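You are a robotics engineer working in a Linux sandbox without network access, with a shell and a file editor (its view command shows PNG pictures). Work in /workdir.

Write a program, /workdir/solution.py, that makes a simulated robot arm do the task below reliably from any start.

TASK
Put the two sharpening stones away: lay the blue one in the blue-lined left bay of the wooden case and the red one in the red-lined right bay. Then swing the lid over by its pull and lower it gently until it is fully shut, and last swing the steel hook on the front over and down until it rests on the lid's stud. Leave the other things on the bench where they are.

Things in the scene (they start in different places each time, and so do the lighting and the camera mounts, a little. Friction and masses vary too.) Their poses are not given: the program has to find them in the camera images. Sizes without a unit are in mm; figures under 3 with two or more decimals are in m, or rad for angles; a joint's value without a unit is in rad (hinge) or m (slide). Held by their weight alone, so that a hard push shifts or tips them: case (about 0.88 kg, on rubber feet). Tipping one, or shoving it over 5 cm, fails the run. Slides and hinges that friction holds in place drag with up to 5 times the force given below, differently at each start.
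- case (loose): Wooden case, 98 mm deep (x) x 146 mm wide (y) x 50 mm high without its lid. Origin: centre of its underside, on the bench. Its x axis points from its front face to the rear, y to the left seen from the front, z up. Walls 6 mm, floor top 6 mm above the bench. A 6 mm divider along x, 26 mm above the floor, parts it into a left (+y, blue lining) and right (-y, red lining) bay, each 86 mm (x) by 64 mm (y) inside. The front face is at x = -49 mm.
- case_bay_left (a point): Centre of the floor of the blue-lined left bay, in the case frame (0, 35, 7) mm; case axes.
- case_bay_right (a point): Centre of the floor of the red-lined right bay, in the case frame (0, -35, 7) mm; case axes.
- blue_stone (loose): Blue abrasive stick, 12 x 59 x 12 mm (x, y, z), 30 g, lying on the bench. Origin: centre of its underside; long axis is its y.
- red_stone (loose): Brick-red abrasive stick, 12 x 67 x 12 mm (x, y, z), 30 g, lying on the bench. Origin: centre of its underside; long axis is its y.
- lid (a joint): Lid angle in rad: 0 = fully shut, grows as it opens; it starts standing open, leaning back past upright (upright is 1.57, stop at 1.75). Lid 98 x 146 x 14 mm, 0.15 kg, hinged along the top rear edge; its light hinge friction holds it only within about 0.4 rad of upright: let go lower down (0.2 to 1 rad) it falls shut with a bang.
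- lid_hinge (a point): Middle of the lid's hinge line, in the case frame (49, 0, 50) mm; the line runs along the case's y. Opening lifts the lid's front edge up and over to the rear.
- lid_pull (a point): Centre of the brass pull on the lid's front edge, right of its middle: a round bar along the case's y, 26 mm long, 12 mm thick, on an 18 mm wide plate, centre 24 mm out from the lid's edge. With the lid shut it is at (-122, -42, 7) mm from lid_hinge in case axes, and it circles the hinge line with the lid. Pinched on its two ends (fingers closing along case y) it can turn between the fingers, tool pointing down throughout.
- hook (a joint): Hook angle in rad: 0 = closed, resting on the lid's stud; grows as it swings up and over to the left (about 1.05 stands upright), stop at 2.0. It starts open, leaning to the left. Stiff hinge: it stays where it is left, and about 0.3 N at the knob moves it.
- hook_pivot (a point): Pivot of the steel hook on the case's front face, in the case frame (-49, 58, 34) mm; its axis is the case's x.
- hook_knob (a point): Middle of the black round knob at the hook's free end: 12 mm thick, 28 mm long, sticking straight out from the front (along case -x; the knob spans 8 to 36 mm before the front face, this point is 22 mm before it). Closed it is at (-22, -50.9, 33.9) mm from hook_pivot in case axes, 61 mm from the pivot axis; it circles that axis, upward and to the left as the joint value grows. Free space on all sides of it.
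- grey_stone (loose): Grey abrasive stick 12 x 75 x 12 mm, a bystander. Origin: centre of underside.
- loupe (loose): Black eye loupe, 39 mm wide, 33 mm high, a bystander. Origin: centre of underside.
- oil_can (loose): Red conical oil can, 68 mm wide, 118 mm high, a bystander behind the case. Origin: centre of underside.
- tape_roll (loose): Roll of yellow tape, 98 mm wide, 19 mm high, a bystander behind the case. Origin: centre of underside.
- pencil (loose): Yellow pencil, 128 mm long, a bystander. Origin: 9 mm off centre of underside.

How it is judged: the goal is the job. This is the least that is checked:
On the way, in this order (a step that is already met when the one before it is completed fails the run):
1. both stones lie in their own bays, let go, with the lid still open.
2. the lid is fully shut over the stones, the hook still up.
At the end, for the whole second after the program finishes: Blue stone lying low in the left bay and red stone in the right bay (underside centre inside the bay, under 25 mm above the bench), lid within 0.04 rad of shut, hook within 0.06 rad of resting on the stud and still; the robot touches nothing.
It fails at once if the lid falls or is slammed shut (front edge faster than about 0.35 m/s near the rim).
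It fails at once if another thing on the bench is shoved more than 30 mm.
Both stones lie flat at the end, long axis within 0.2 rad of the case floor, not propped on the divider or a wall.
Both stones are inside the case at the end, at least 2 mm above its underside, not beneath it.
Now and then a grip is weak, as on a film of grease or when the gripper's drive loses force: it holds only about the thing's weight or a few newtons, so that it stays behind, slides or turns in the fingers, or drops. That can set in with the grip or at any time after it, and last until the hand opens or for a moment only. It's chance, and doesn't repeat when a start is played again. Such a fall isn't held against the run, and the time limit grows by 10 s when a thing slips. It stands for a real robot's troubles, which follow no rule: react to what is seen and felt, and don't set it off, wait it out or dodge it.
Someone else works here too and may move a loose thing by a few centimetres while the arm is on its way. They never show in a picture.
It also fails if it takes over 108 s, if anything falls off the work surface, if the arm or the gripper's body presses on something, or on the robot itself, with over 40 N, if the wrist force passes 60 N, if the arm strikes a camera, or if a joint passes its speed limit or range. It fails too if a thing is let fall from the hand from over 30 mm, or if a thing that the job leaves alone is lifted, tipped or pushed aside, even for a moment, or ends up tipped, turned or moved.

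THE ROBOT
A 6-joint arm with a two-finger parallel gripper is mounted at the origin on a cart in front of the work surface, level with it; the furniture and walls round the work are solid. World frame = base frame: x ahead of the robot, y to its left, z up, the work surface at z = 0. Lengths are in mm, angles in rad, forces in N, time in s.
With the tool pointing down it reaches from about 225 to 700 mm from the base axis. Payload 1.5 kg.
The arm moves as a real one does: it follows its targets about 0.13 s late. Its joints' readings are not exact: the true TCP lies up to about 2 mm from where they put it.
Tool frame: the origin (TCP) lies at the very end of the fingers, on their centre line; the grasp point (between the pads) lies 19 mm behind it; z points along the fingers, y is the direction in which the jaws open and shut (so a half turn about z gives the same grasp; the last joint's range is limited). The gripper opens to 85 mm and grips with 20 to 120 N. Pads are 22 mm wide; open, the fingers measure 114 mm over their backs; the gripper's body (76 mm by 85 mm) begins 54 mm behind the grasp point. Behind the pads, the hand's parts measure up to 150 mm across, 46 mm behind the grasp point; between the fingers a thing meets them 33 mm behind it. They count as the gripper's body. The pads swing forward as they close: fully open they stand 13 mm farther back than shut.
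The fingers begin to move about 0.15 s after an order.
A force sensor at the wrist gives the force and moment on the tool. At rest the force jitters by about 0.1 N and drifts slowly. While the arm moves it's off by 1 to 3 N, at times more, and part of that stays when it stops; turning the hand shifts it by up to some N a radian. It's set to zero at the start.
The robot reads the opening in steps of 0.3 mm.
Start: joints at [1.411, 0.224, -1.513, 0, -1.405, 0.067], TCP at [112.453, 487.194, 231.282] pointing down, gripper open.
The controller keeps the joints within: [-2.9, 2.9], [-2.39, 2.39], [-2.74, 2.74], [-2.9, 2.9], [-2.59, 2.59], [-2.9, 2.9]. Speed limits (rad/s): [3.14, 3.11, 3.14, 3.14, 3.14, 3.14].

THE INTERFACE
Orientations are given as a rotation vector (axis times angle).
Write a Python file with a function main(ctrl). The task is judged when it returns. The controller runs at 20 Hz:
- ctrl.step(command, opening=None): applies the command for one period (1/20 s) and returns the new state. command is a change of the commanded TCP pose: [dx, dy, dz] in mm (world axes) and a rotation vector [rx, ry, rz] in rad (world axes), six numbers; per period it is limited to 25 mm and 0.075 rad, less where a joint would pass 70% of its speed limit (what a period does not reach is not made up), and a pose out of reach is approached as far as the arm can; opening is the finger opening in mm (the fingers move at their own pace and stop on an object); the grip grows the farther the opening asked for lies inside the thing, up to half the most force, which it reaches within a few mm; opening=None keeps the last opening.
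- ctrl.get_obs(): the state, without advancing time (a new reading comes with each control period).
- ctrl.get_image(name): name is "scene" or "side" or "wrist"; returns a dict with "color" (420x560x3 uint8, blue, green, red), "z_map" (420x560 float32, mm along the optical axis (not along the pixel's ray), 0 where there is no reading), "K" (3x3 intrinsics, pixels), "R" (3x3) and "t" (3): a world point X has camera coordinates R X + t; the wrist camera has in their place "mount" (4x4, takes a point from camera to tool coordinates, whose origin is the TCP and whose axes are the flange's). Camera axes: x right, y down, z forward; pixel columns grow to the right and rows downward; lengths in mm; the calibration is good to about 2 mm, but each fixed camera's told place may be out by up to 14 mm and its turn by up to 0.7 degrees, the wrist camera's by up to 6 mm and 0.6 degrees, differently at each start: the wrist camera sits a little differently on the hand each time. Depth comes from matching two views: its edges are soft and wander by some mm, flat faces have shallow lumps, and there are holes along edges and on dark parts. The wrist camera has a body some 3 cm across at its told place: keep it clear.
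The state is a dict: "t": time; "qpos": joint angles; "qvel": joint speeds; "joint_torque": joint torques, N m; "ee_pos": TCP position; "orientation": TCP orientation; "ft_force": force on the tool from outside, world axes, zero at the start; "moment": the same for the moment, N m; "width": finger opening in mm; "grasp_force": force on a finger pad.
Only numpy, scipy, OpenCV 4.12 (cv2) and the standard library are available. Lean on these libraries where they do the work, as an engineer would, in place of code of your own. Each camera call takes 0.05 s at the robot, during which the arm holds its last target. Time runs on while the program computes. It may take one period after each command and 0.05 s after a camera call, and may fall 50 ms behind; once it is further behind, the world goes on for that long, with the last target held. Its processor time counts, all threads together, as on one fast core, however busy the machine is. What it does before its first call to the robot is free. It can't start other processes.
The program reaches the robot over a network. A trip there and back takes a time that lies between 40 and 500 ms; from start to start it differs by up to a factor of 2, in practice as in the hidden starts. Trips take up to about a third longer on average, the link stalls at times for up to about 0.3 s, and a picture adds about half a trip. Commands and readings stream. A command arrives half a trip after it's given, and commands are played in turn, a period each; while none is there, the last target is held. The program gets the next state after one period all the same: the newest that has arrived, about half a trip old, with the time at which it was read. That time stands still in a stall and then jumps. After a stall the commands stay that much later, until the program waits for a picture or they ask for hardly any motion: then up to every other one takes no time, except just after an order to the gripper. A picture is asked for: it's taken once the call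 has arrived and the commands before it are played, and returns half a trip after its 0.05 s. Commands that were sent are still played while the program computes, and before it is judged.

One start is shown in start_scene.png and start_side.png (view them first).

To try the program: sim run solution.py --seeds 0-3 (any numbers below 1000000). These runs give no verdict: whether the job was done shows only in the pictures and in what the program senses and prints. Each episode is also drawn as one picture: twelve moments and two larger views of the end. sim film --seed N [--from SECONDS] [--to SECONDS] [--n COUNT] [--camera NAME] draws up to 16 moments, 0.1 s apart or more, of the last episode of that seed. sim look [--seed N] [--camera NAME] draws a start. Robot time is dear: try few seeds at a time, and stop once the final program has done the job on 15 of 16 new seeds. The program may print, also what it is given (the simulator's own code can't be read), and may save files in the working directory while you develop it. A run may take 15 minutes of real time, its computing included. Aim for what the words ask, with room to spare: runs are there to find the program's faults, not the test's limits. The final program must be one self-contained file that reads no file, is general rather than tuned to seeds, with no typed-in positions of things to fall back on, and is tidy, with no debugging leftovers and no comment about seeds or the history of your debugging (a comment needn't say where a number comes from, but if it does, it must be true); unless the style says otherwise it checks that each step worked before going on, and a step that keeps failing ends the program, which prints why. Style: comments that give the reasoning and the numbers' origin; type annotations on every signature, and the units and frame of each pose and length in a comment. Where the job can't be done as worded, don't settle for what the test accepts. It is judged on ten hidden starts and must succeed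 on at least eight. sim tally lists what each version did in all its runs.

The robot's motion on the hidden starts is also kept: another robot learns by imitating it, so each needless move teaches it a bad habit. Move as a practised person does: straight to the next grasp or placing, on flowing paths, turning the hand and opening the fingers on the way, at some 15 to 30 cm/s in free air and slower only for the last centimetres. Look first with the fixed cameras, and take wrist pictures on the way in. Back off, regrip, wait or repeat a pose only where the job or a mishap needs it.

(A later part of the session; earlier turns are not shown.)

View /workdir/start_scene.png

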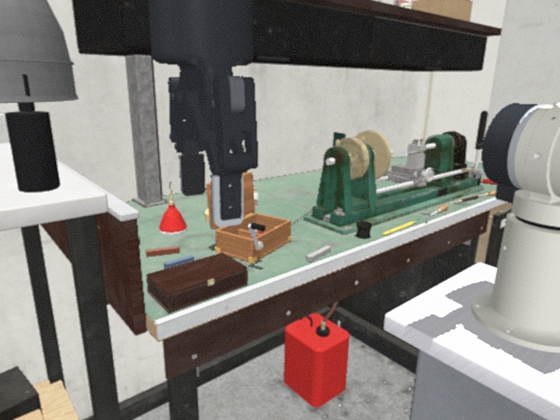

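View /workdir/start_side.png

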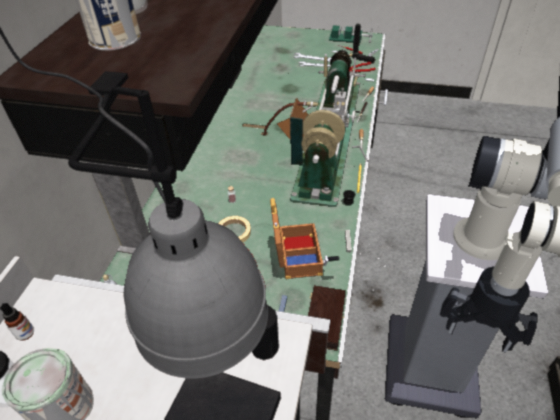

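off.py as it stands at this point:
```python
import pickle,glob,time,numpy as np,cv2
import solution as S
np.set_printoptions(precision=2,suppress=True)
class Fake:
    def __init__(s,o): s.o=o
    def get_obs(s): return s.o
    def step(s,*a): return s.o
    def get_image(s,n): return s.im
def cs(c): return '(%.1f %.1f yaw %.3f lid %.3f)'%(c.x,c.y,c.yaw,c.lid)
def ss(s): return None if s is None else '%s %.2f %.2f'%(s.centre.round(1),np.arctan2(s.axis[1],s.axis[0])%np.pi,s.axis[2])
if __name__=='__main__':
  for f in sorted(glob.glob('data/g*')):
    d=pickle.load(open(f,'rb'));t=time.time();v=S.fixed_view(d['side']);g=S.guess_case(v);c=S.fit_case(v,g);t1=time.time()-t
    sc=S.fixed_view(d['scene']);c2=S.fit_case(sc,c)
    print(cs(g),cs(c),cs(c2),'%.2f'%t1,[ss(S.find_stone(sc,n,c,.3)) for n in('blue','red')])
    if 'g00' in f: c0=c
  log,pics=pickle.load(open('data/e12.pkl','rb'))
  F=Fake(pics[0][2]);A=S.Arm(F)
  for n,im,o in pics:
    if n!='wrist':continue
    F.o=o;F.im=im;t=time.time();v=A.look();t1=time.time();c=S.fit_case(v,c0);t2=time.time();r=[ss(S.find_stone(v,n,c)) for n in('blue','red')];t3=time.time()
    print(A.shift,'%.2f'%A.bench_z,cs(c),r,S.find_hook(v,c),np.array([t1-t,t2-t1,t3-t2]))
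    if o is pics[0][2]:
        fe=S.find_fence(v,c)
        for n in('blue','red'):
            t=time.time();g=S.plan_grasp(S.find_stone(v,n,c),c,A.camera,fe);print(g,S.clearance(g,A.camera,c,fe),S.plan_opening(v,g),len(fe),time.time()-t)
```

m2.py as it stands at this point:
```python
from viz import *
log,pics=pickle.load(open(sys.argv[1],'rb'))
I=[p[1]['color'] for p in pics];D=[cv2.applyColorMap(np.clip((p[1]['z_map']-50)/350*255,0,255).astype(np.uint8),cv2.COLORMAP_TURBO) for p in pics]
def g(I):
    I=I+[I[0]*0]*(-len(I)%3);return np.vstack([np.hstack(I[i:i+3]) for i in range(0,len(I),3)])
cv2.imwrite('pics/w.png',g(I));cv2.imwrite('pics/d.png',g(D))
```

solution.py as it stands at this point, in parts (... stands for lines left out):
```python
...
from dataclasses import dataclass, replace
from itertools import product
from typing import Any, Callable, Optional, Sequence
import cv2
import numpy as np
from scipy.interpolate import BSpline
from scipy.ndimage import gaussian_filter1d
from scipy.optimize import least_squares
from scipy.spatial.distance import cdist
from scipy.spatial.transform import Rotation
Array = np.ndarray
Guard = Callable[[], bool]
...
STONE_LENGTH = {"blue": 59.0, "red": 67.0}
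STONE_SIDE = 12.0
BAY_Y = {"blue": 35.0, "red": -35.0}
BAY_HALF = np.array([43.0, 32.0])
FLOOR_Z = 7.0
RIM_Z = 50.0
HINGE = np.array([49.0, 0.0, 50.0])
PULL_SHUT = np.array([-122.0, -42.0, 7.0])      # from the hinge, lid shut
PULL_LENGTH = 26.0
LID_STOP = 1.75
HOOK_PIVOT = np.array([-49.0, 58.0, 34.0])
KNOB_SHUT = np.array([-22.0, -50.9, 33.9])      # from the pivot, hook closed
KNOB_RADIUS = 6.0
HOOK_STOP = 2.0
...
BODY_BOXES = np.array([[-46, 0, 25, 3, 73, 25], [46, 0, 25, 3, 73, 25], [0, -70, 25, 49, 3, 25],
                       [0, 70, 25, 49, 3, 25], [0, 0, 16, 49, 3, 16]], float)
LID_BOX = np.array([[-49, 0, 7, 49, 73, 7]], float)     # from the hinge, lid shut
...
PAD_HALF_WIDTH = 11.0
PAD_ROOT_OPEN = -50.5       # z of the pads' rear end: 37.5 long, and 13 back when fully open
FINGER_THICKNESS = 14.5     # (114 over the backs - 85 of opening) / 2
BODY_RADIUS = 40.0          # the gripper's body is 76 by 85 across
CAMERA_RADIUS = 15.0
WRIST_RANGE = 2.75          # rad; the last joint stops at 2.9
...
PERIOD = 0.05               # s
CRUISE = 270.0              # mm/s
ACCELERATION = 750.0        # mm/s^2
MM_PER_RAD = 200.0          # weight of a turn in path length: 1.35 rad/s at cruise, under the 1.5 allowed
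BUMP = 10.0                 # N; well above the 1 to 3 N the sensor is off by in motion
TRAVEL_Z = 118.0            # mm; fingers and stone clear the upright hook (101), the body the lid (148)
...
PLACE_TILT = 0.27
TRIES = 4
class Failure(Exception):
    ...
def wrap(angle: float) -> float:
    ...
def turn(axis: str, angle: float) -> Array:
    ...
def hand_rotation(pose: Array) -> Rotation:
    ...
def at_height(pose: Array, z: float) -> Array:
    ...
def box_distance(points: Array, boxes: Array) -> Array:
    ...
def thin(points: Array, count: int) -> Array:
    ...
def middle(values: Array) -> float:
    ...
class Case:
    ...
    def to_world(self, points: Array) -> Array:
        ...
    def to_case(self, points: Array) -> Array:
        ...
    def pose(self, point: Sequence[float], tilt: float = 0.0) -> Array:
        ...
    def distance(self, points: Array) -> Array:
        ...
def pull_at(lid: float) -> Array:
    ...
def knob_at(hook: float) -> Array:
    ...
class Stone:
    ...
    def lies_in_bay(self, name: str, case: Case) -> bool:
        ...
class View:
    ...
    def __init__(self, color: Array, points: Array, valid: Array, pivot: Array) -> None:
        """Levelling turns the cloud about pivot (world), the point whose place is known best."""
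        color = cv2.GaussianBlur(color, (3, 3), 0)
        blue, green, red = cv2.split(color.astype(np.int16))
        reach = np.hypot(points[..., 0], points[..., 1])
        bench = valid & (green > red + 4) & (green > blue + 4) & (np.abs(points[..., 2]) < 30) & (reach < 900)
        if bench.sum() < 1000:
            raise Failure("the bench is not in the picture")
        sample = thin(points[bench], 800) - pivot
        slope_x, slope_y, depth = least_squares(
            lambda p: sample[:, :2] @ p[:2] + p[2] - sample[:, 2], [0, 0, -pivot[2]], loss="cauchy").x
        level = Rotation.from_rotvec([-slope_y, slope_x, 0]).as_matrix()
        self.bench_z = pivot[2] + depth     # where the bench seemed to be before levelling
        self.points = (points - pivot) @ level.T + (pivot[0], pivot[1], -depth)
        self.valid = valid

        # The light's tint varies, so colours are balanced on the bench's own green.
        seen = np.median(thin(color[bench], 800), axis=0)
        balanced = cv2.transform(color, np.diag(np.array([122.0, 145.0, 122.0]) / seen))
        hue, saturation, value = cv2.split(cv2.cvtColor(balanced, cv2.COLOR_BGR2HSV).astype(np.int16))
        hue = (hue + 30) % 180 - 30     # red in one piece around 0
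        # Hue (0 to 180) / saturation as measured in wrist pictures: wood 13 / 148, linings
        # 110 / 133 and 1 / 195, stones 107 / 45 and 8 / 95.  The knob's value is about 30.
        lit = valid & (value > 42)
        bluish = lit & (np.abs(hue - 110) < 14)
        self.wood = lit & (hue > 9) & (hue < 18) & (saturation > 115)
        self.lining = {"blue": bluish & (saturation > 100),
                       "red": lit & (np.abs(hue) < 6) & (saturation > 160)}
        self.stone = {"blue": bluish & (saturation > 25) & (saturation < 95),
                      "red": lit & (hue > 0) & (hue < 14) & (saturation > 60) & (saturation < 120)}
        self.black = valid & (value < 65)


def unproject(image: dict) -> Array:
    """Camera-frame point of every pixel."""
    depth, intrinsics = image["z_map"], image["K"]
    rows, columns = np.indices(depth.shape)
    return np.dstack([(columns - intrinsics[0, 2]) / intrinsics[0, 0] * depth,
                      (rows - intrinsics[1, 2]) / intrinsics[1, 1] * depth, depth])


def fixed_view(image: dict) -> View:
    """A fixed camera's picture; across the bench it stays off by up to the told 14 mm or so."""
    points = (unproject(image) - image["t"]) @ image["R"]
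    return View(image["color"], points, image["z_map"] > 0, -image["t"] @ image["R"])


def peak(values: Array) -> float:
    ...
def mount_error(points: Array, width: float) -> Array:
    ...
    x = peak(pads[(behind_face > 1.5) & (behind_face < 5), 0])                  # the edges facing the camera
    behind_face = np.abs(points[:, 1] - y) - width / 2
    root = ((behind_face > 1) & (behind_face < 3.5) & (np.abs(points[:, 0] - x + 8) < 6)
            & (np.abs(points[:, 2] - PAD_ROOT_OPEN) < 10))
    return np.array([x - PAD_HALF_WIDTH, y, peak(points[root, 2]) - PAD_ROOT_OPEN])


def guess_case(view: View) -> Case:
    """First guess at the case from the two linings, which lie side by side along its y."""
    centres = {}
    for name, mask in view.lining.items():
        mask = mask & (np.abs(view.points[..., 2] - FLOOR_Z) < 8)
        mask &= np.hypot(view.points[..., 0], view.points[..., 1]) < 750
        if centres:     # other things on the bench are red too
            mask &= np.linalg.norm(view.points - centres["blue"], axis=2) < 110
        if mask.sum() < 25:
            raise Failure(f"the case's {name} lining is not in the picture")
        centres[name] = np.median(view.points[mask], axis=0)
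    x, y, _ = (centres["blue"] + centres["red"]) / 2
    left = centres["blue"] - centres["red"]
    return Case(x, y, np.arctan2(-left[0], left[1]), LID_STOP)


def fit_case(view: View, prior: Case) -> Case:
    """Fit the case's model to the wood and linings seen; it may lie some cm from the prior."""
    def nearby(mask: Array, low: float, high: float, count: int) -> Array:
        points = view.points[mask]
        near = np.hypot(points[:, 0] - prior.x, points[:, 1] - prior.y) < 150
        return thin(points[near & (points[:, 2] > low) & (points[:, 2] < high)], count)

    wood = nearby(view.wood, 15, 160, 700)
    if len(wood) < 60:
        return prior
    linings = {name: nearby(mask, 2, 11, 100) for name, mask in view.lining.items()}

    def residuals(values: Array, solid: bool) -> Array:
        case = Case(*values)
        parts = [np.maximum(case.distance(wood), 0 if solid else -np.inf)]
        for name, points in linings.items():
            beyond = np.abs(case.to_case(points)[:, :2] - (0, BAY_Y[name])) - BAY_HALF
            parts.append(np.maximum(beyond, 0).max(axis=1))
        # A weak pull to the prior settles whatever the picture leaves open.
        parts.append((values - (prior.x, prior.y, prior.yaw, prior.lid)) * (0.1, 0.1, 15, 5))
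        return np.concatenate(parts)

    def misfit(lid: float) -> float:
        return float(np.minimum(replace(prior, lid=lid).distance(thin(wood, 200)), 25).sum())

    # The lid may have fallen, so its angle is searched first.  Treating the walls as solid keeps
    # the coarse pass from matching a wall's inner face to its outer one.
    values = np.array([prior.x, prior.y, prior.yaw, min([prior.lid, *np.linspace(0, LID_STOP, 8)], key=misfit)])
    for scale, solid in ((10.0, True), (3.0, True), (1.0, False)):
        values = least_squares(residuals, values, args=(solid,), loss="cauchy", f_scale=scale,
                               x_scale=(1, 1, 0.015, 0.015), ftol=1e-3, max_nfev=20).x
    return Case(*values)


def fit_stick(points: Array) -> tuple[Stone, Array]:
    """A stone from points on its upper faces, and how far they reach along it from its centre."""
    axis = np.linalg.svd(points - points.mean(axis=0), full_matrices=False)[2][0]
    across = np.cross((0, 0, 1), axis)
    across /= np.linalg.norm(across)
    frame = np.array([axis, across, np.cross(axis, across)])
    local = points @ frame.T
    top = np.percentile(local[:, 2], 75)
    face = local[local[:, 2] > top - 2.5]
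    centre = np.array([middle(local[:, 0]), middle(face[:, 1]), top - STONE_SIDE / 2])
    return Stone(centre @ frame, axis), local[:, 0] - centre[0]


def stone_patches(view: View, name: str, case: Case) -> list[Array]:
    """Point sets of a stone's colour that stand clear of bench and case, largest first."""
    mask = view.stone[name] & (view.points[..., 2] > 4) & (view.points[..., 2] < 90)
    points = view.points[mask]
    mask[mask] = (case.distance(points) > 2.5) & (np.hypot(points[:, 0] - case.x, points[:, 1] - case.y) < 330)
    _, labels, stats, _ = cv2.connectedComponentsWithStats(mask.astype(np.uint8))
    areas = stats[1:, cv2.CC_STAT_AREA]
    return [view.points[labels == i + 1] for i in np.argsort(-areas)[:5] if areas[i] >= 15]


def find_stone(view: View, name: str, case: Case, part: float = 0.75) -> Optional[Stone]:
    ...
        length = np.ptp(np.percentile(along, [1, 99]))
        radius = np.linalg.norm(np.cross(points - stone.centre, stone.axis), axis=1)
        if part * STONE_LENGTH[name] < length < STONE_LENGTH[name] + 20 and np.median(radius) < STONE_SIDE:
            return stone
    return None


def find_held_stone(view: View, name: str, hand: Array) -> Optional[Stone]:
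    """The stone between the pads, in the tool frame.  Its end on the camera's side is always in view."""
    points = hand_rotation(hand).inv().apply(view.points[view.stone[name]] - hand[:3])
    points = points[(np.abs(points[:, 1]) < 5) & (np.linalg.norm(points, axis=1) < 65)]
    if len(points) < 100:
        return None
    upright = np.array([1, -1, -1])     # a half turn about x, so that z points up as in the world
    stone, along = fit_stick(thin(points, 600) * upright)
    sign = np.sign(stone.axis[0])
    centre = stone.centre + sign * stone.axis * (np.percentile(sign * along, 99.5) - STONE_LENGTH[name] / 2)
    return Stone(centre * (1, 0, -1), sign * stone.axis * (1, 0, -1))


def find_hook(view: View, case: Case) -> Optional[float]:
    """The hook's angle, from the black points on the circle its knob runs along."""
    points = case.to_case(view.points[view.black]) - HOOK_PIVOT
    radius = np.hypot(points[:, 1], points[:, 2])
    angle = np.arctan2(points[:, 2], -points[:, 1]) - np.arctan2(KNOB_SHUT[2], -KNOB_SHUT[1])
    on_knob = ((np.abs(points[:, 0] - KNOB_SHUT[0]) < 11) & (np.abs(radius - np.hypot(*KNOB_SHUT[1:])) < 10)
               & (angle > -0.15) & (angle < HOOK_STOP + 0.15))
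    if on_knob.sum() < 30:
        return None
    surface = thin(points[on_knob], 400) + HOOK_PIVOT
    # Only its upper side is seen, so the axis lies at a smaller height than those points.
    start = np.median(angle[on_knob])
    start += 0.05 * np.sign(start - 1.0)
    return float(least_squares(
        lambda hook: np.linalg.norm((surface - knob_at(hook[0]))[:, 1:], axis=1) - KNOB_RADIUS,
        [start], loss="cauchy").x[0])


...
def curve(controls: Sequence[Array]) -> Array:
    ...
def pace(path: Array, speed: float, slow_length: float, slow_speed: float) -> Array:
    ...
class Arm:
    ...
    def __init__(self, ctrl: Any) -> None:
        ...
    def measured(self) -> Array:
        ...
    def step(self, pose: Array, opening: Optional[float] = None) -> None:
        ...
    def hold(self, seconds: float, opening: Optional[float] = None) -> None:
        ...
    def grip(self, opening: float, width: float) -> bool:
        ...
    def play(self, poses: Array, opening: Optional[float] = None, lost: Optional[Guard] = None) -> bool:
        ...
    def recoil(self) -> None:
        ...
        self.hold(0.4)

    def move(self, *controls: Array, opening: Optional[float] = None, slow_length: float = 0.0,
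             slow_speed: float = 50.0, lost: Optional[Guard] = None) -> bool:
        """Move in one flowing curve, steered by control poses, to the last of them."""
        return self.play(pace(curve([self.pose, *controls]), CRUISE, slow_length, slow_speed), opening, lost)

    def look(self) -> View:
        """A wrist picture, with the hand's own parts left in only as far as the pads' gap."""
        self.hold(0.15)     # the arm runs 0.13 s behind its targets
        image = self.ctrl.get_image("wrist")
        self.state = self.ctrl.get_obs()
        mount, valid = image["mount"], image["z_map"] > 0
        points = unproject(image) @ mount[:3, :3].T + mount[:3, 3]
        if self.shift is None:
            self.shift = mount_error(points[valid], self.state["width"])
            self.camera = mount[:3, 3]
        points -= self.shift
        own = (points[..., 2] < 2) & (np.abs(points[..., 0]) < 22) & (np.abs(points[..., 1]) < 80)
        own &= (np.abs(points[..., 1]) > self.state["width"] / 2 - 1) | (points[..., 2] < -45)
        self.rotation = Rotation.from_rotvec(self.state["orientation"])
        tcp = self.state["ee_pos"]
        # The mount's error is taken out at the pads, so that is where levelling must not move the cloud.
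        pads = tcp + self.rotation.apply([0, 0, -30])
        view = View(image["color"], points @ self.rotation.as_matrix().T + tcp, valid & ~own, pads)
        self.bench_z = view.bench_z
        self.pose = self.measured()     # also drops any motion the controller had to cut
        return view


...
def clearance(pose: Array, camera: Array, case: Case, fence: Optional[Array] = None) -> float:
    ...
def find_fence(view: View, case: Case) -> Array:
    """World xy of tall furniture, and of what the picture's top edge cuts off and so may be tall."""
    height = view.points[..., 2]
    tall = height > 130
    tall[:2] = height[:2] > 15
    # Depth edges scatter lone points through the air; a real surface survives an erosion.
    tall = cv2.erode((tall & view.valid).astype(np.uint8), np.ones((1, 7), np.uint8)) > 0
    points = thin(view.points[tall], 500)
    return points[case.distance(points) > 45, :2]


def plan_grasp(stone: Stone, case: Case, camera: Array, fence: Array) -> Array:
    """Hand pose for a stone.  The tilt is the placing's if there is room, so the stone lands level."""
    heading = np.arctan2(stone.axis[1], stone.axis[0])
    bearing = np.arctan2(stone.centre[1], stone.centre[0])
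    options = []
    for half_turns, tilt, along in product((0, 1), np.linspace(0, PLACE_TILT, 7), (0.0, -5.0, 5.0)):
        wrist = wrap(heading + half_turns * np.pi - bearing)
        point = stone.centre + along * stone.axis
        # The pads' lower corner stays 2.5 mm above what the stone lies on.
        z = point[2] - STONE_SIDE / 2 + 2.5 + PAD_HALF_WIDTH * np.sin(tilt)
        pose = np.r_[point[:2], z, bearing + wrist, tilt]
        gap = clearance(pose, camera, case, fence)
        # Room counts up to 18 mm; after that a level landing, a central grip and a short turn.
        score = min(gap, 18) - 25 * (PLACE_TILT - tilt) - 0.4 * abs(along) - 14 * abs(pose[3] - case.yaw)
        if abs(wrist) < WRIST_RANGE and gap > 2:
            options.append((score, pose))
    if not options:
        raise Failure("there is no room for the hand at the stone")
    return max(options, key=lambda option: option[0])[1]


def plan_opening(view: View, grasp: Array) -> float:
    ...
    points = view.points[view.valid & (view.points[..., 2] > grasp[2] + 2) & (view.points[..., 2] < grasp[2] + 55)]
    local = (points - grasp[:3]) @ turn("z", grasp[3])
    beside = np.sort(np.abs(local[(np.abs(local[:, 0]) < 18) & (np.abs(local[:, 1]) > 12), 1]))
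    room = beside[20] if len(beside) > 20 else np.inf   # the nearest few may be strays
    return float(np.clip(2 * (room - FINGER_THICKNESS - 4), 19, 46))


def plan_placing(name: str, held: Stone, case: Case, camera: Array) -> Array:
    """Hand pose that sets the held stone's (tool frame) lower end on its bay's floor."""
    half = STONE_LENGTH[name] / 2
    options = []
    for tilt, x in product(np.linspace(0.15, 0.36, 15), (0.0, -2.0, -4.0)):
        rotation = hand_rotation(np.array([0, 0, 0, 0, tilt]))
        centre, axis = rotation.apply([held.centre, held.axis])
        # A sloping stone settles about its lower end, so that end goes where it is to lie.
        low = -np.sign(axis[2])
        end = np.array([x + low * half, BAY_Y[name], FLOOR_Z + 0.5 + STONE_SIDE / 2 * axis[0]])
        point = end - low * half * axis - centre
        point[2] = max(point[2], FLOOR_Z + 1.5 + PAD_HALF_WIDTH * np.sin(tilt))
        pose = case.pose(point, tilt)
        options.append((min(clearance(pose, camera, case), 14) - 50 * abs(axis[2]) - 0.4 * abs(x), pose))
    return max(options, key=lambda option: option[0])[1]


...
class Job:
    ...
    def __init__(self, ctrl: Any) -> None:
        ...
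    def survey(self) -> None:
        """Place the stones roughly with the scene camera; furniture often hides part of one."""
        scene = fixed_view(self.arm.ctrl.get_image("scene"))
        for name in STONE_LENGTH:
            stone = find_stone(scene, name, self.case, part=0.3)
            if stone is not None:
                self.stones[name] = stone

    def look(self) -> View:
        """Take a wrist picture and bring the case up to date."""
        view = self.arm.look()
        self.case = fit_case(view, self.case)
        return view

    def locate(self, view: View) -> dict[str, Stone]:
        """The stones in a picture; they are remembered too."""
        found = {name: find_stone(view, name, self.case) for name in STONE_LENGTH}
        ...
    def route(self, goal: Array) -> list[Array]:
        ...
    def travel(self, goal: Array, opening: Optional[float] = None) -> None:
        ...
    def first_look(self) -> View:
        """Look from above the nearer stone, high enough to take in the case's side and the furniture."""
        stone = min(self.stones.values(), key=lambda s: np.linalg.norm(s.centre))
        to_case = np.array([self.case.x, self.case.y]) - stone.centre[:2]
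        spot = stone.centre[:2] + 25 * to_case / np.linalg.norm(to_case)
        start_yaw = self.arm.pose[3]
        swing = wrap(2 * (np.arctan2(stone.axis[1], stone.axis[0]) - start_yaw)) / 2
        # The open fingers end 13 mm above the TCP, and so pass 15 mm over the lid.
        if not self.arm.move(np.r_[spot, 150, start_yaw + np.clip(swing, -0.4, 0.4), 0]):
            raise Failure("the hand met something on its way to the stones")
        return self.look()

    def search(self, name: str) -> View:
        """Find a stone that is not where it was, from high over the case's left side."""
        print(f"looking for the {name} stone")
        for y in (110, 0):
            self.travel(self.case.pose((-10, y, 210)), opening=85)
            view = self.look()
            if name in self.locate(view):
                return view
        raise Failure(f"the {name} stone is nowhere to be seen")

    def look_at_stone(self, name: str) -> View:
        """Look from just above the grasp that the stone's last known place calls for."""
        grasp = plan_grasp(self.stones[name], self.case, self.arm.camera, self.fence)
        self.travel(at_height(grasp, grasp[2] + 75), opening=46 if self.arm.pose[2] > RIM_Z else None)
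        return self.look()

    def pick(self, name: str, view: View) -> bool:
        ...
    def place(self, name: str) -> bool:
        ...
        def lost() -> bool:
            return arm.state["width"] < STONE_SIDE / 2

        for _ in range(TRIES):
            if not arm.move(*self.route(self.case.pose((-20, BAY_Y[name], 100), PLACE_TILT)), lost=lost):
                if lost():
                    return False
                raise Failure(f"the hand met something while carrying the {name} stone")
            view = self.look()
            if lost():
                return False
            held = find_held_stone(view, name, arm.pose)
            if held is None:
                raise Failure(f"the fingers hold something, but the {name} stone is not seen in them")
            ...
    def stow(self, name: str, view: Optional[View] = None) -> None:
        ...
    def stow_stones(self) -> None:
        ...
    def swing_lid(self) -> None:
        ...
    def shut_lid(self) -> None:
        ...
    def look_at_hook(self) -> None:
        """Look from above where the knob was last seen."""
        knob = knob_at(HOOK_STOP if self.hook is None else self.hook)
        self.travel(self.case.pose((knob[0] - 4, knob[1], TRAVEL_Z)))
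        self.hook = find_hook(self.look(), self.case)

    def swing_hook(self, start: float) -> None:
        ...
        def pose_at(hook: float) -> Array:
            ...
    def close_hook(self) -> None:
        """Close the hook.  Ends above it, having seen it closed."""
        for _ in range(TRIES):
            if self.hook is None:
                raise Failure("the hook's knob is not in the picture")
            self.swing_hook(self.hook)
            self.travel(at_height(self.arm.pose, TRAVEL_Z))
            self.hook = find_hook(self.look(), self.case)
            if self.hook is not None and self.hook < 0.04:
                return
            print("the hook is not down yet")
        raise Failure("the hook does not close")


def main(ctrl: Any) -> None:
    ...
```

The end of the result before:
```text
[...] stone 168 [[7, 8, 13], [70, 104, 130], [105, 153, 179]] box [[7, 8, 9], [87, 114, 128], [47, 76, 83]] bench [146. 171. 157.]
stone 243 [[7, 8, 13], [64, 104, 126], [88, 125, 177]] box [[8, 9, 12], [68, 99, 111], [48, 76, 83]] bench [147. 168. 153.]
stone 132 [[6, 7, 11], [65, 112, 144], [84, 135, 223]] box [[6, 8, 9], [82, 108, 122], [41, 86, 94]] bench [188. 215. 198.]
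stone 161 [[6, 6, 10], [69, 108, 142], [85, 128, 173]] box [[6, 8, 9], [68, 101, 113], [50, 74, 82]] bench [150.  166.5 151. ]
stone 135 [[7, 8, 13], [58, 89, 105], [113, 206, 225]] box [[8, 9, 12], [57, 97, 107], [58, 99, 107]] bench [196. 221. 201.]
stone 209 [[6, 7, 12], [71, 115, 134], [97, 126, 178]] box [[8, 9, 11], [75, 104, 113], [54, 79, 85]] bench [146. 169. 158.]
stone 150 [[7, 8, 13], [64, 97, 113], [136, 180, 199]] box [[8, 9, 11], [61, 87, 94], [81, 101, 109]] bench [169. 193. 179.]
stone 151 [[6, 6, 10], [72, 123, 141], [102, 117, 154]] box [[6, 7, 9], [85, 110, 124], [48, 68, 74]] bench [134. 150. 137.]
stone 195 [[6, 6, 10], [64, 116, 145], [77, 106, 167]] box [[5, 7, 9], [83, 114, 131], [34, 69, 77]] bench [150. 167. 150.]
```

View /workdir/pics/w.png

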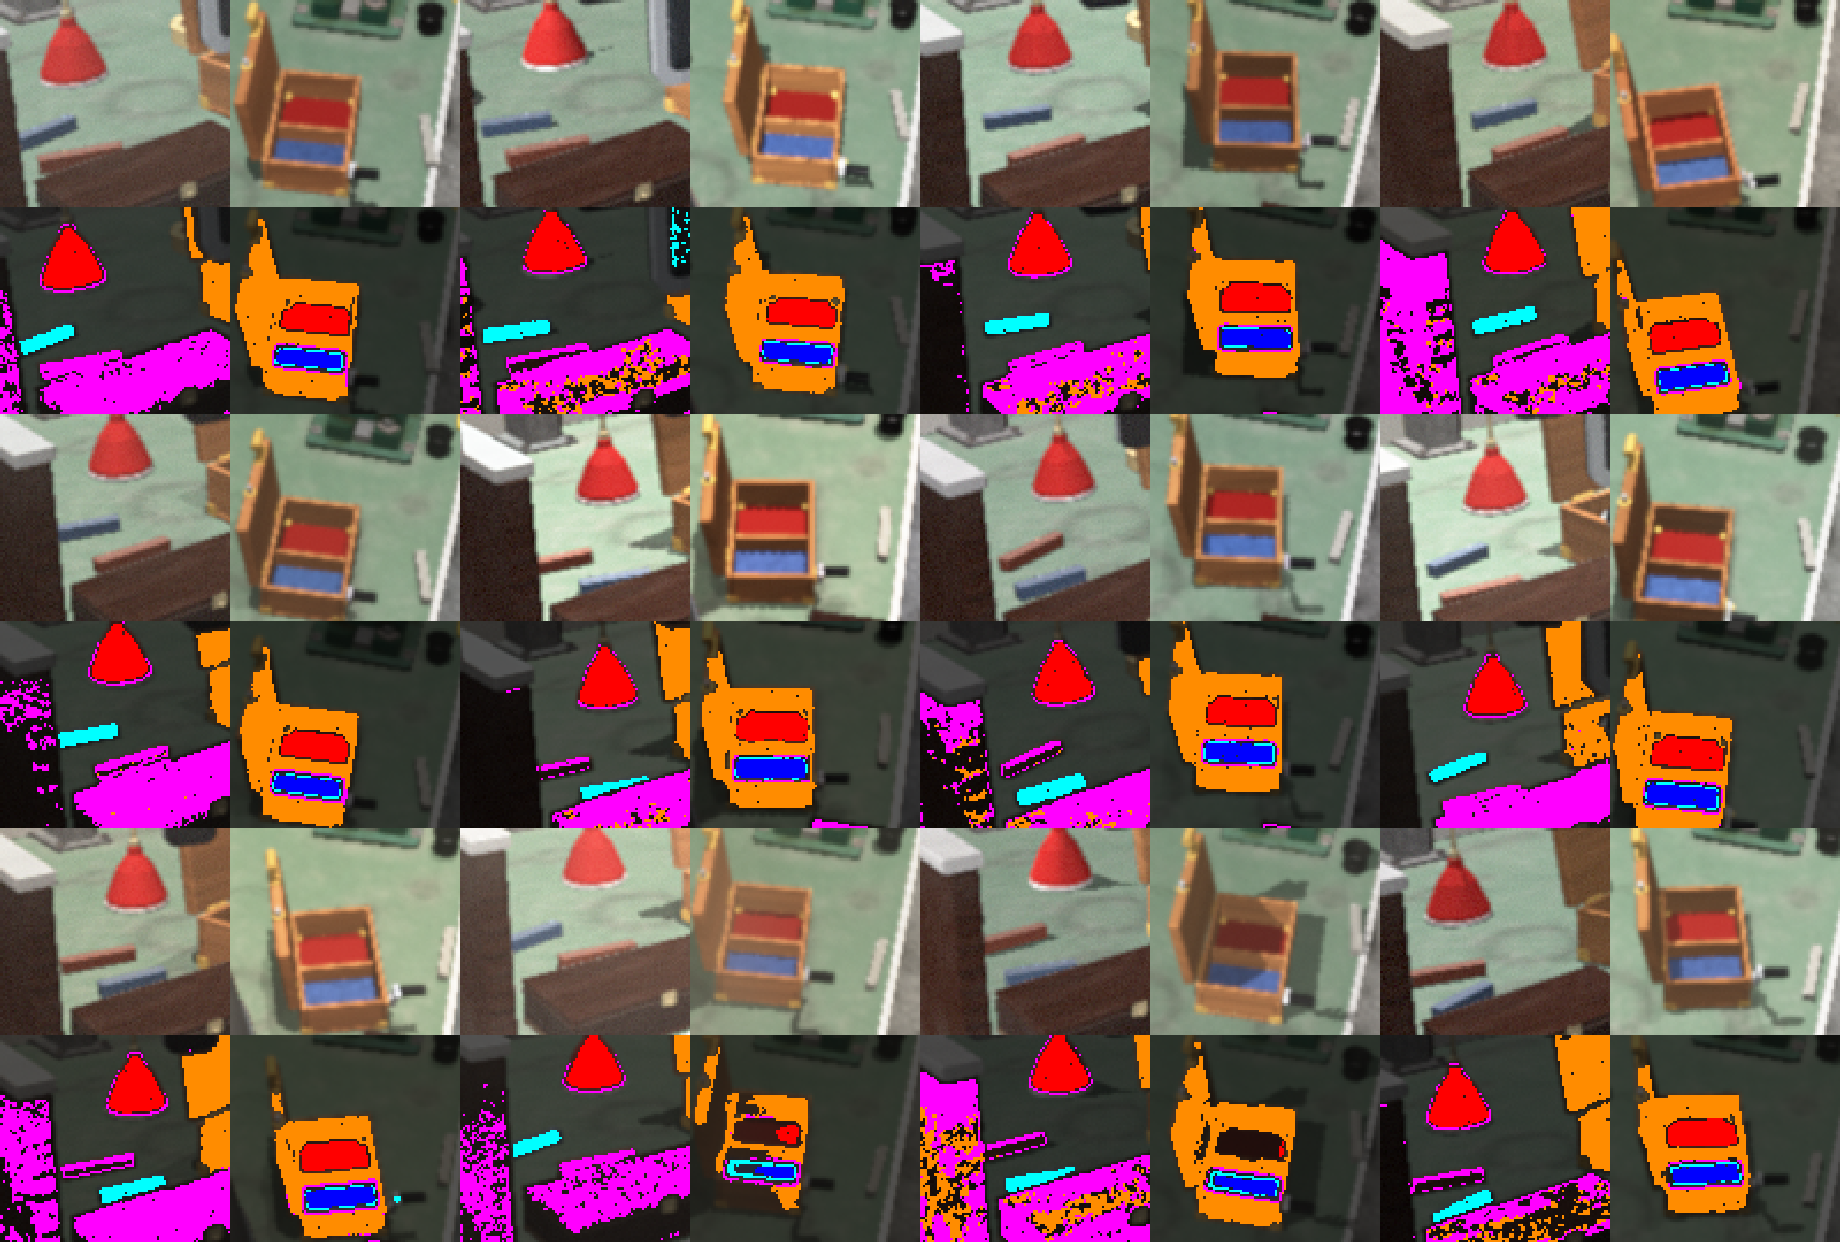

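```bash
cd /workdir; python3 - <<'E'
s=open('solution.py').read()
a=s.index("        # Hue (0 to 180)");b=s.index("def unproject")
s=s[:a]+'''        # Hues (OpenCV's, 0 to 180) as measured in wrist pictures: wood 13, linings 110 and 1,
        # stones 107 and 8.  Glare washes saturation out, so it only rules out greys, and shape
        # and height tell things of like hue apart.
        lit = valid & (value > 42)
        bluish = lit & (np.abs(hue - 110) < 14)
        self.wood = lit & (hue > 9) & (hue < 18) & (saturation > 75)
        self.lining = {"blue": bluish & (saturation > 60), "red": lit & (np.abs(hue) < 5) & (saturation > 90)}
        self.stone = {"blue": bluish & (saturation > 22), "red": lit & (hue > 2) & (hue < 12) & (saturation > 50)}
        self.value = value


'''+s[b:]
s=s.replace('''    points = (unproject(image) - image["t"]) @ image["R"]
    return View(image["color"], points, image["z_map"] > 0, -image["t"] @ image["R"])''','''    points = (unproject(image) - image["t"]) @ image["R"]
    return View(image["color"], points, trusted(image["z_map"]), -image["t"] @ image["R"])''')
s=s.replace('''def fixed_view(''','''def trusted(depth: Array) -> Array:
    """Pixels with a depth reading that is not smeared across a jump from near to far."""
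    kernel = np.ones((3, 3), np.uint8)
    spread = cv2.dilate(depth, kernel) - cv2.erode(np.where(depth > 0, depth, np.inf), kernel)
    return (depth > 0) & (spread < 10 + 0.03 * depth)


def fixed_view(''')
s=s.replace('image["mount"], image["z_map"] > 0','image["mount"], trusted(image["z_map"])')
s=s.replace("view.points[view.black])","view.points[view.valid & (view.value < 70)])")
a=s.index("def guess_case");b=s.index("def fit_case")
s=s[:a]+'''def patches(view: View, mask: Array) -> list[Array]:
    """World points of the largest connected parts of a pixel mask, largest first."""
    _, labels, stats, _ = cv2.connectedComponentsWithStats(mask.astype(np.uint8))
    areas = stats[1:, cv2.CC_STAT_AREA]
    return [view.points[labels == i + 1] for i in np.argsort(-areas)[:6] if areas[i] >= 25]


def guess_case(view: View) -> Case:
    """First guess at the case from the two linings, which lie side by side along its y."""
    low = np.abs(view.points[..., 2] - FLOOR_Z) < 8
    blues, reds = ([np.median(points, axis=0) for points in patches(view, view.lining[name] & low)]
                   for name in ("blue", "red"))
    for blue, red in product(blues, reds):
        left = blue - red
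        if abs(np.linalg.norm(left) - (BAY_Y["blue"] - BAY_Y["red"])) < 20:
            x, y, _ = (blue + red) / 2
            return Case(x, y, np.arctan2(-left[0], left[1]), LID_STOP)
    raise Failure("the case's linings are not in the side camera's picture")


'''+s[b:]
a=s.index("def stone_patches");b=s.index("def find_held_stone")
s=s[:a]+'''def find_stone(view: View, name: str, case: Case, rough: bool = False) -> Optional[Stone]:
    """The named stone: a patch of its hue and shape that stands clear of bench and case.

    A rough search takes a half-hidden stone too.  Scraps of dark furniture would pass for that,
    so it keeps to bright patches lying on the bench.
    """
    mask = view.stone[name] & (view.points[..., 2] > 4) & (view.points[..., 2] < 90)
    if rough:
        mask &= (view.value > 75) & (view.points[..., 2] < 20)
    points = view.points[mask]
    local = case.to_case(points)
    on_floor = (np.abs(local[:, :2]) < BODY_BOXES[:, 3:5].max(axis=0)).all(axis=1) & (local[:, 2] < FLOOR_Z + 5)
    mask[mask] = ~on_floor & (case.distance(points) > 2.5) & (np.linalg.norm(local, axis=1) < 330)
    for points in patches(view, mask):
        stone, along = fit_stick(thin(points, 600))
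        length = np.ptp(np.percentile(along, [1, 99])) / STONE_LENGTH[name]
        radius = np.linalg.norm(np.cross(points - stone.centre, stone.axis), axis=1)
        if (0.5 if rough else 0.75) < length < 1.3 and np.percentile(radius, 80) < STONE_SIDE:
            return stone
    return None


'''+s[b:]
s=s.replace("self.case, part=0.3)","self.case, rough=True)")
s=s.replace('''    # Depth edges scatter lone points through the air; a real surface survives an erosion.
''','''    # Stray readings are lone pixels; a real surface survives an erosion.
''')
open('solution.py','w').write(s)
E
sed -i 's/n,c,.3)/n,c,True)/; s/c2=S.fit_case(sc,c)/c2=c/; s/cs(c),cs(c2)/cs(c)/' off.py; OMP_NUM_THREADS=1 python3 off.py
```

```text
(499.8 134.4 yaw 0.097 lid 1.750) (495.8 147.8 yaw 0.081 lid 1.736) 0.10 ['[572.3 341.8   4.7] 1.93 0.09', '[500.2 347.5   6. ] 1.22 -0.06']
(496.6 138.4 yaw 0.117 lid 1.750) (493.0 153.0 yaw 0.112 lid 1.746) 0.08 ['[566.4 351.9   5.4] 1.27 -0.01', '[498.6 356.7   5.8] 1.37 -0.03']
(480.2 139.8 yaw 0.240 lid 1.750) (475.1 154.3 yaw 0.223 lid 1.751) 0.08 ['[575.  339.6   6.4] 1.30 0.01', '[495.  351.    5.8] 1.60 0.01']
(494.3 169.6 yaw 0.361 lid 1.750) (491.3 183.0 yaw 0.340 lid 1.742) 0.07 ['[580.2 323.8   5.5] 1.49 -0.00', '[505.9 336.8   6.5] 1.62 0.04']
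(517.1 137.0 yaw 0.104 lid 1.750) (511.6 150.5 yaw 0.108 lid 1.721) 0.08 ['[576.9 345.    4.6] 1.35 0.01', '[501.1 344.    6.2] 1.54 0.00']
(503.1 159.7 yaw 0.137 lid 1.750) (500.1 174.8 yaw 0.149 lid 1.669) 0.11 ['[504.6 347.3   6.2] 1.17 -0.07', '[574.3 356.5   5.2] 1.49 0.04']
(488.3 148.5 yaw 0.165 lid 1.750) (487.1 161.6 yaw 0.172 lid 1.719) 0.08 ['[513.8 356.1   5. ] 1.42 0.01', '[580.4 338.7   5.4] 1.88 0.01']
(501.3 176.5 yaw 0.117 lid 1.750) (496.8 191.7 yaw 0.121 lid 1.665) 0.07 ['[570.3 342.2   5.9] 1.82 0.02', '[492.9 357.9   6.3] 1.37 -0.04']
(486.0 164.6 yaw 0.302 lid 1.750) (481.4 178.6 yaw 0.299 lid 1.742) 0.08 ['[511.5 341.4   5. ] 1.45 0.03', '[571.3 344.    4.9] 1.38 0.01']
(510.3 140.5 yaw 0.083 lid 1.750) (509.4 154.1 yaw 0.113 lid 1.699) 0.07 ['[567.7 357.5   5.4] 1.86 0.02', '[494.5 334.9   5.5] 1.43 0.02']
(499.4 145.0 yaw 0.096 lid 1.750) (496.7 158.5 yaw 0.087 lid 1.734) 0.07 ['[494.1 360.9   6.8] 1.33 0.09', '[574.7 343.7   4.6] 1.66 0.02']
(513.1 137.3 yaw 0.328 lid 1.750) (508.1 150.9 yaw 0.309 lid 1.747) 0.08 ['[496.6 356.2   5.5] 1.90 0.00', '[557.5 338.2   5.3] 1.28 -0.01']
[-3.93  2.04 -2.53] -1.07 (492.2 144.9 yaw 0.065 lid 1.748) ['[573.9 357.4   6.8] 1.72 -0.01', '[507.5 356.8   6.9] 1.22 0.00'] None [0.25 0.05 0.03]
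[573.94 357.42   5.29  -1.42   0.18] 20.58486654701087 46.0 277 0.015705347061157227
[507.48 356.83   6.38   1.22   0.27] 38.841351633732366 46.0 277 0.038177490234375
[-3.93  2.04 -2.53] -1.00 (492.7 144.9 yaw 0.066 lid 1.714) ['[573.9 357.2   6.8] 1.73 0.01', '[507.4 356.3   6.9] 1.22 0.00'] 1.6947576998920086 [0.04 0.04 0.04]
[-3.93  2.04 -2.53] -0.97 (492.8 145.1 yaw 0.065 lid 1.710) ['[574.  357.4   6.7] 1.72 0.01', '[507.6 356.6   6.9] 1.22 0.00'] 1.6989758835408608 [0.05 0.05 0.04]
[-3.93  2.04 -2.53] -1.02 (493.3 144.9 yaw 0.069 lid 1.719) ['[574.2 355.6   6.6] 1.72 -0.01', '[507.1 355.    6.8] 1.22 -0.01'] 1.7117669785332679 [0.04 0.04 0.03]
[-3.93  2.04 -2.53] -1.07 (493.7 145.0 yaw 0.074 lid 1.563) ['[574.6 355.3   6.5] 1.73 -0.01', '[507.4 355.1   6.9] 1.22 0.02'] 1.7118242305974647 [0.04 0.04 0.02]
[-3.93  2.04 -2.53] -0.99 (493.7 144.9 yaw 0.069 lid 1.716) ['[574.9 355.6   6.5] 1.69 -0.00', '[507.4 354.4   6.7] 1.22 0.02'] 1.7112055945115812 [0.1  0.05 0.02]
[-3.93  2.04 -2.53] -0.99 (493.9 144.5 yaw 0.069 lid 1.717) [None, None] 1.7077155920176552 [0.04 0.08 0.02]
[-3.93  2.04 -2.53] -1.21 (493.3 144.4 yaw 0.068 lid 1.720) ['[575.1 354.9   6.9] 1.72 0.02', '[508.3 354.7   6.9] 1.22 -0.01'] 1.7113025137139846 [0.05 0.06 0.03]
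[-3.93  2.04 -2.53] -0.98 (493.0 144.3 yaw 0.070 lid 0.013) [None, None] 1.7096176670609218 [0.05 0.05 0.03]
```

```bash
cd /workdir; python3 - <<'E'
s=open('solution.py').read()
s=s.replace('''def fit_case(view: View, prior: Case) -> Case:''','''def fit_case(view: View, prior: Case, lid_moved: bool = False) -> Case:''')
s=s.replace('''    # The lid may have fallen, so its angle is searched first.  Treating the walls as solid keeps
    # the coarse pass from matching a wall's inner face to its outer one.
    values = np.array([prior.x, prior.y, prior.yaw, min([prior.lid, *np.linspace(0, LID_STOP, 8)], key=misfit)])
''','''    if lid_moved:   # it may stand at any angle, too far off for a local fit
        prior = replace(prior, lid=min(np.linspace(0, LID_STOP, 15), key=misfit))
    # Treating the walls as solid keeps the coarse passes from matching an inner face to an outer one.
    values = np.array([prior.x, prior.y, prior.yaw, prior.lid])
''')
s=s.replace('''    def look(self) -> View:
        """Take a wrist picture and bring the case up to date."""
        view = self.arm.look()
        self.case = fit_case(view, self.case)''','''    def look(self, lid_moved: bool = False) -> View:
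        """Take a wrist picture and bring the case up to date."""
        view = self.arm.look()
        self.case = fit_case(view, self.case, lid_moved)''')
s=s.replace('''                self.look()
                if self.case.lid > 0.2''','''                self.look(lid_moved=True)
                if self.case.lid > 0.2''')
s=s.replace('''        self.hook = find_hook(self.look(), self.case)

    def swing''','''        view = self.look(lid_moved=True)
        self.hook = find_hook(view, self.case)

    def swing''')
s=s.replace('''            self.hook = find_hook(self.look(), self.case)
''','''            view = self.look()
            self.hook = find_hook(view, self.case)
''')
s=s.replace('''        # Room counts up to 18 mm; after that a level landing, a central grip and a short turn.
        score = min(gap, 18) - 25 * (PLACE_TILT - tilt) - 0.4 * abs(along) - 14 * abs(pose[3] - case.yaw)
''','''        # Room counts up to 18 mm; after that a level landing and a central grip.  The camera is kept
        # to the case's left or rear, so that the hand leans away from the furniture there.
        score = (min(gap, 18) - 25 * (PLACE_TILT - tilt) - 0.4 * abs(along)
                 - 20 * abs(pose[3] - case.yaw - np.pi / 4))
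''')
s=s.replace('''    top = np.percentile(local[:, 2], 75)
    face = local[local[:, 2] > top - 2.5]
    centre = np.array([middle(local[:, 0]), middle(face[:, 1]), top - STONE_SIDE / 2])''','''    face = local[local[:, 2] > np.percentile(local[:, 2], 75) - 2.5]
    centre = np.array([middle(local[:, 0]), middle(face[:, 1]), np.median(face[:, 2]) - STONE_SIDE / 2])''')
s=s.replace('"""A wrist picture, with the hand\'s own parts left in only as far as the pads\' gap."""','"""A wrist picture, without the hand\'s own parts."""')
open('solution.py','w').write(s)
E
cat > tail.py <<'E'

# ---- development recorder
import pickle as _pk, os as _os, traceback as _tb
np.set_printoptions(precision=2,suppress=True)
_main=main; _L={'log':[],'pics':[],'ev':[]}
def _fmt(r):
    if isinstance(r,Case): return 'case %.1f %.1f yaw %.3f lid %.3f'%(r.x,r.y,r.yaw,r.lid)
    if isinstance(r,Stone): return '%s h%.2f s%.2f'%(r.centre.round(1),np.arctan2(r.axis[1],r.axis[0])%np.pi,r.axis[2])
    if isinstance(r,float): return '%.3f'%r
    return str(r)
def _spy(n):
    f=globals()[n]
    def g(*a,**k):
        r=f(*a,**k);x=[q for q in a if isinstance(q,str)]
        if n=='plan_grasp': x=['gap %.0f'%clearance(r,a[2],a[1],a[3])]
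        if n=='plan_placing': x=['gap %.0f'%clearance(r,a[3],a[2])]
        _L['ev'].append('%5.1f %s %s %s'%(_L['log'][-1][0]['t'] if _L['log'] else 0,n,' '.join(x),_fmt(r)));return r
    globals()[n]=g
for _n in 'fit_case find_stone find_held_stone find_hook plan_grasp plan_opening plan_placing mount_error'.split(): _spy(_n)
class _C:
    def __init__(s,c): s.c=c
    def get_obs(s): return s.c.get_obs()
    def step(s,cmd,op=None):
        o=s.c.step(cmd,op);_L['log'].append((o,np.array(cmd),op));return o
    def get_image(s,n):
        im=s.c.get_image(n);_L['pics'].append((n,im,s.c.get_obs()));return im
def main(ctrl):
    try: _main(_C(ctrl))
    except Exception: print(_tb.format_exc())
    f='data/r%03d_%d.pkl'%(len(_os.listdir('data')),_os.getpid());print(f)
    _pk.dump(_L,open(f,'wb'))
E
cat > go.sh <<'E'
cat solution.py tail.py > dev.py; sim run dev.py --seeds $1
E
cat > show.py <<'E'
import pickle,sys,glob,numpy as np,cv2
f=glob.glob('data/r%03d*'%int(sys.argv[1]))[0] if sys.argv[1].isdigit() else sys.argv[1]
L=pickle.load(open(f,'rb'));print('\n'.join(L['ev']))
I=[cv2.putText(p[1]['color'].copy(),'%.1f'%p[2]['t'],(5,25),0,.8,(0,255,255),2) for p in L['pics'][2:]];I=I+[I[0]*0]*(-len(I)%4)
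cv2.imwrite('pics/w.png',cv2.resize(np.vstack([np.hstack(I[i:i+4]) for i in range(0,len(I),4)]),None,fx=.8,fy=.8,interpolation=cv2.INTER_AREA))
t=np.array([l[0]['t'] for l in L['log']]);g=lambda k:np.array([l[0][k] for l in L['log']])
p=g('ee_pos');v=np.linalg.norm(np.array([l[1][:3] for l in L['log']]),axis=1)*20
img=np.full((900,1800,3),255,np.uint8);sx=1780/t[-1]
for s in range(int(t[-1])+1): cv2.line(img,(int(s*sx),0),(int(s*sx),900),(225,225,225));cv2.putText(img,str(s),(int(s*sx),895),0,.4,(0,0,0))
def pl(y,y0,k,c): cv2.polylines(img,[np.c_[t*sx,y0-y*k].astype(np.int32)],False,c,1,cv2.LINE_AA);cv2.line(img,(0,y0),(1800,y0),(150,150,150))
pl(p[:,2],250,1,(0,0,0));pl(v,250,.7,(0,150,255));F=g('ft_force')
for k in(-10,-5,5,10):cv2.line(img,(0,470+k*14),(1800,470+k*14),(225,225,225))
for i,c in enumerate([(0,0,255),(0,160,0),(255,0,0)]):pl(F[:,i],470,14,c)
pl(g('width'),870,2.2,(0,0,0));pl(g('grasp_force'),870,2.2,(0,0,255))
cv2.imwrite('pics/d.png',img)
E
sh go.sh 0; python3 show.py 13
```

View /workdir/pics/w.png

View /workdir/pics/d.png

```text
seed 0: ran (8.1 s, 0.21 s of it while the program computed)
  peaks (forces smoothed over 0.04 s; joint_speed as a share of its limit): {'wrist_N': 10.08, 'joint_speed': 0.31}
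  printed:
    stopped: the hand met something while carrying the red stone
    data/r013_1258.pkl
seed 0 drawn, picture: /workdir/pics/film_14_0.png
1 run
  0.0 fit_case  case 500.3 151.3 yaw 0.066 lid 1.719
  0.0 find_stone blue [570.5 343.1   5.4] h1.82 s0.04
  0.0 find_stone red [498.8 347.6   5.4] h1.22 s-0.07
  2.9 mount_error  [-3.96  2.03 -2.38]
  2.9 fit_case  case 493.1 144.5 yaw 0.071 lid 1.721
  2.9 find_stone blue [574.1 356.9   6.4] h1.73 s-0.00
  2.9 find_stone red [507.6 356.4   6.3] h1.22 s0.00
  2.9 find_stone blue [574.1 356.9   6.4] h1.73 s-0.00
  2.9 find_stone red [507.6 356.4   6.3] h1.22 s0.00
  2.9 plan_grasp gap 39 [507.58 356.44   5.75   1.22   0.27]
  2.9 plan_opening  46.000
```

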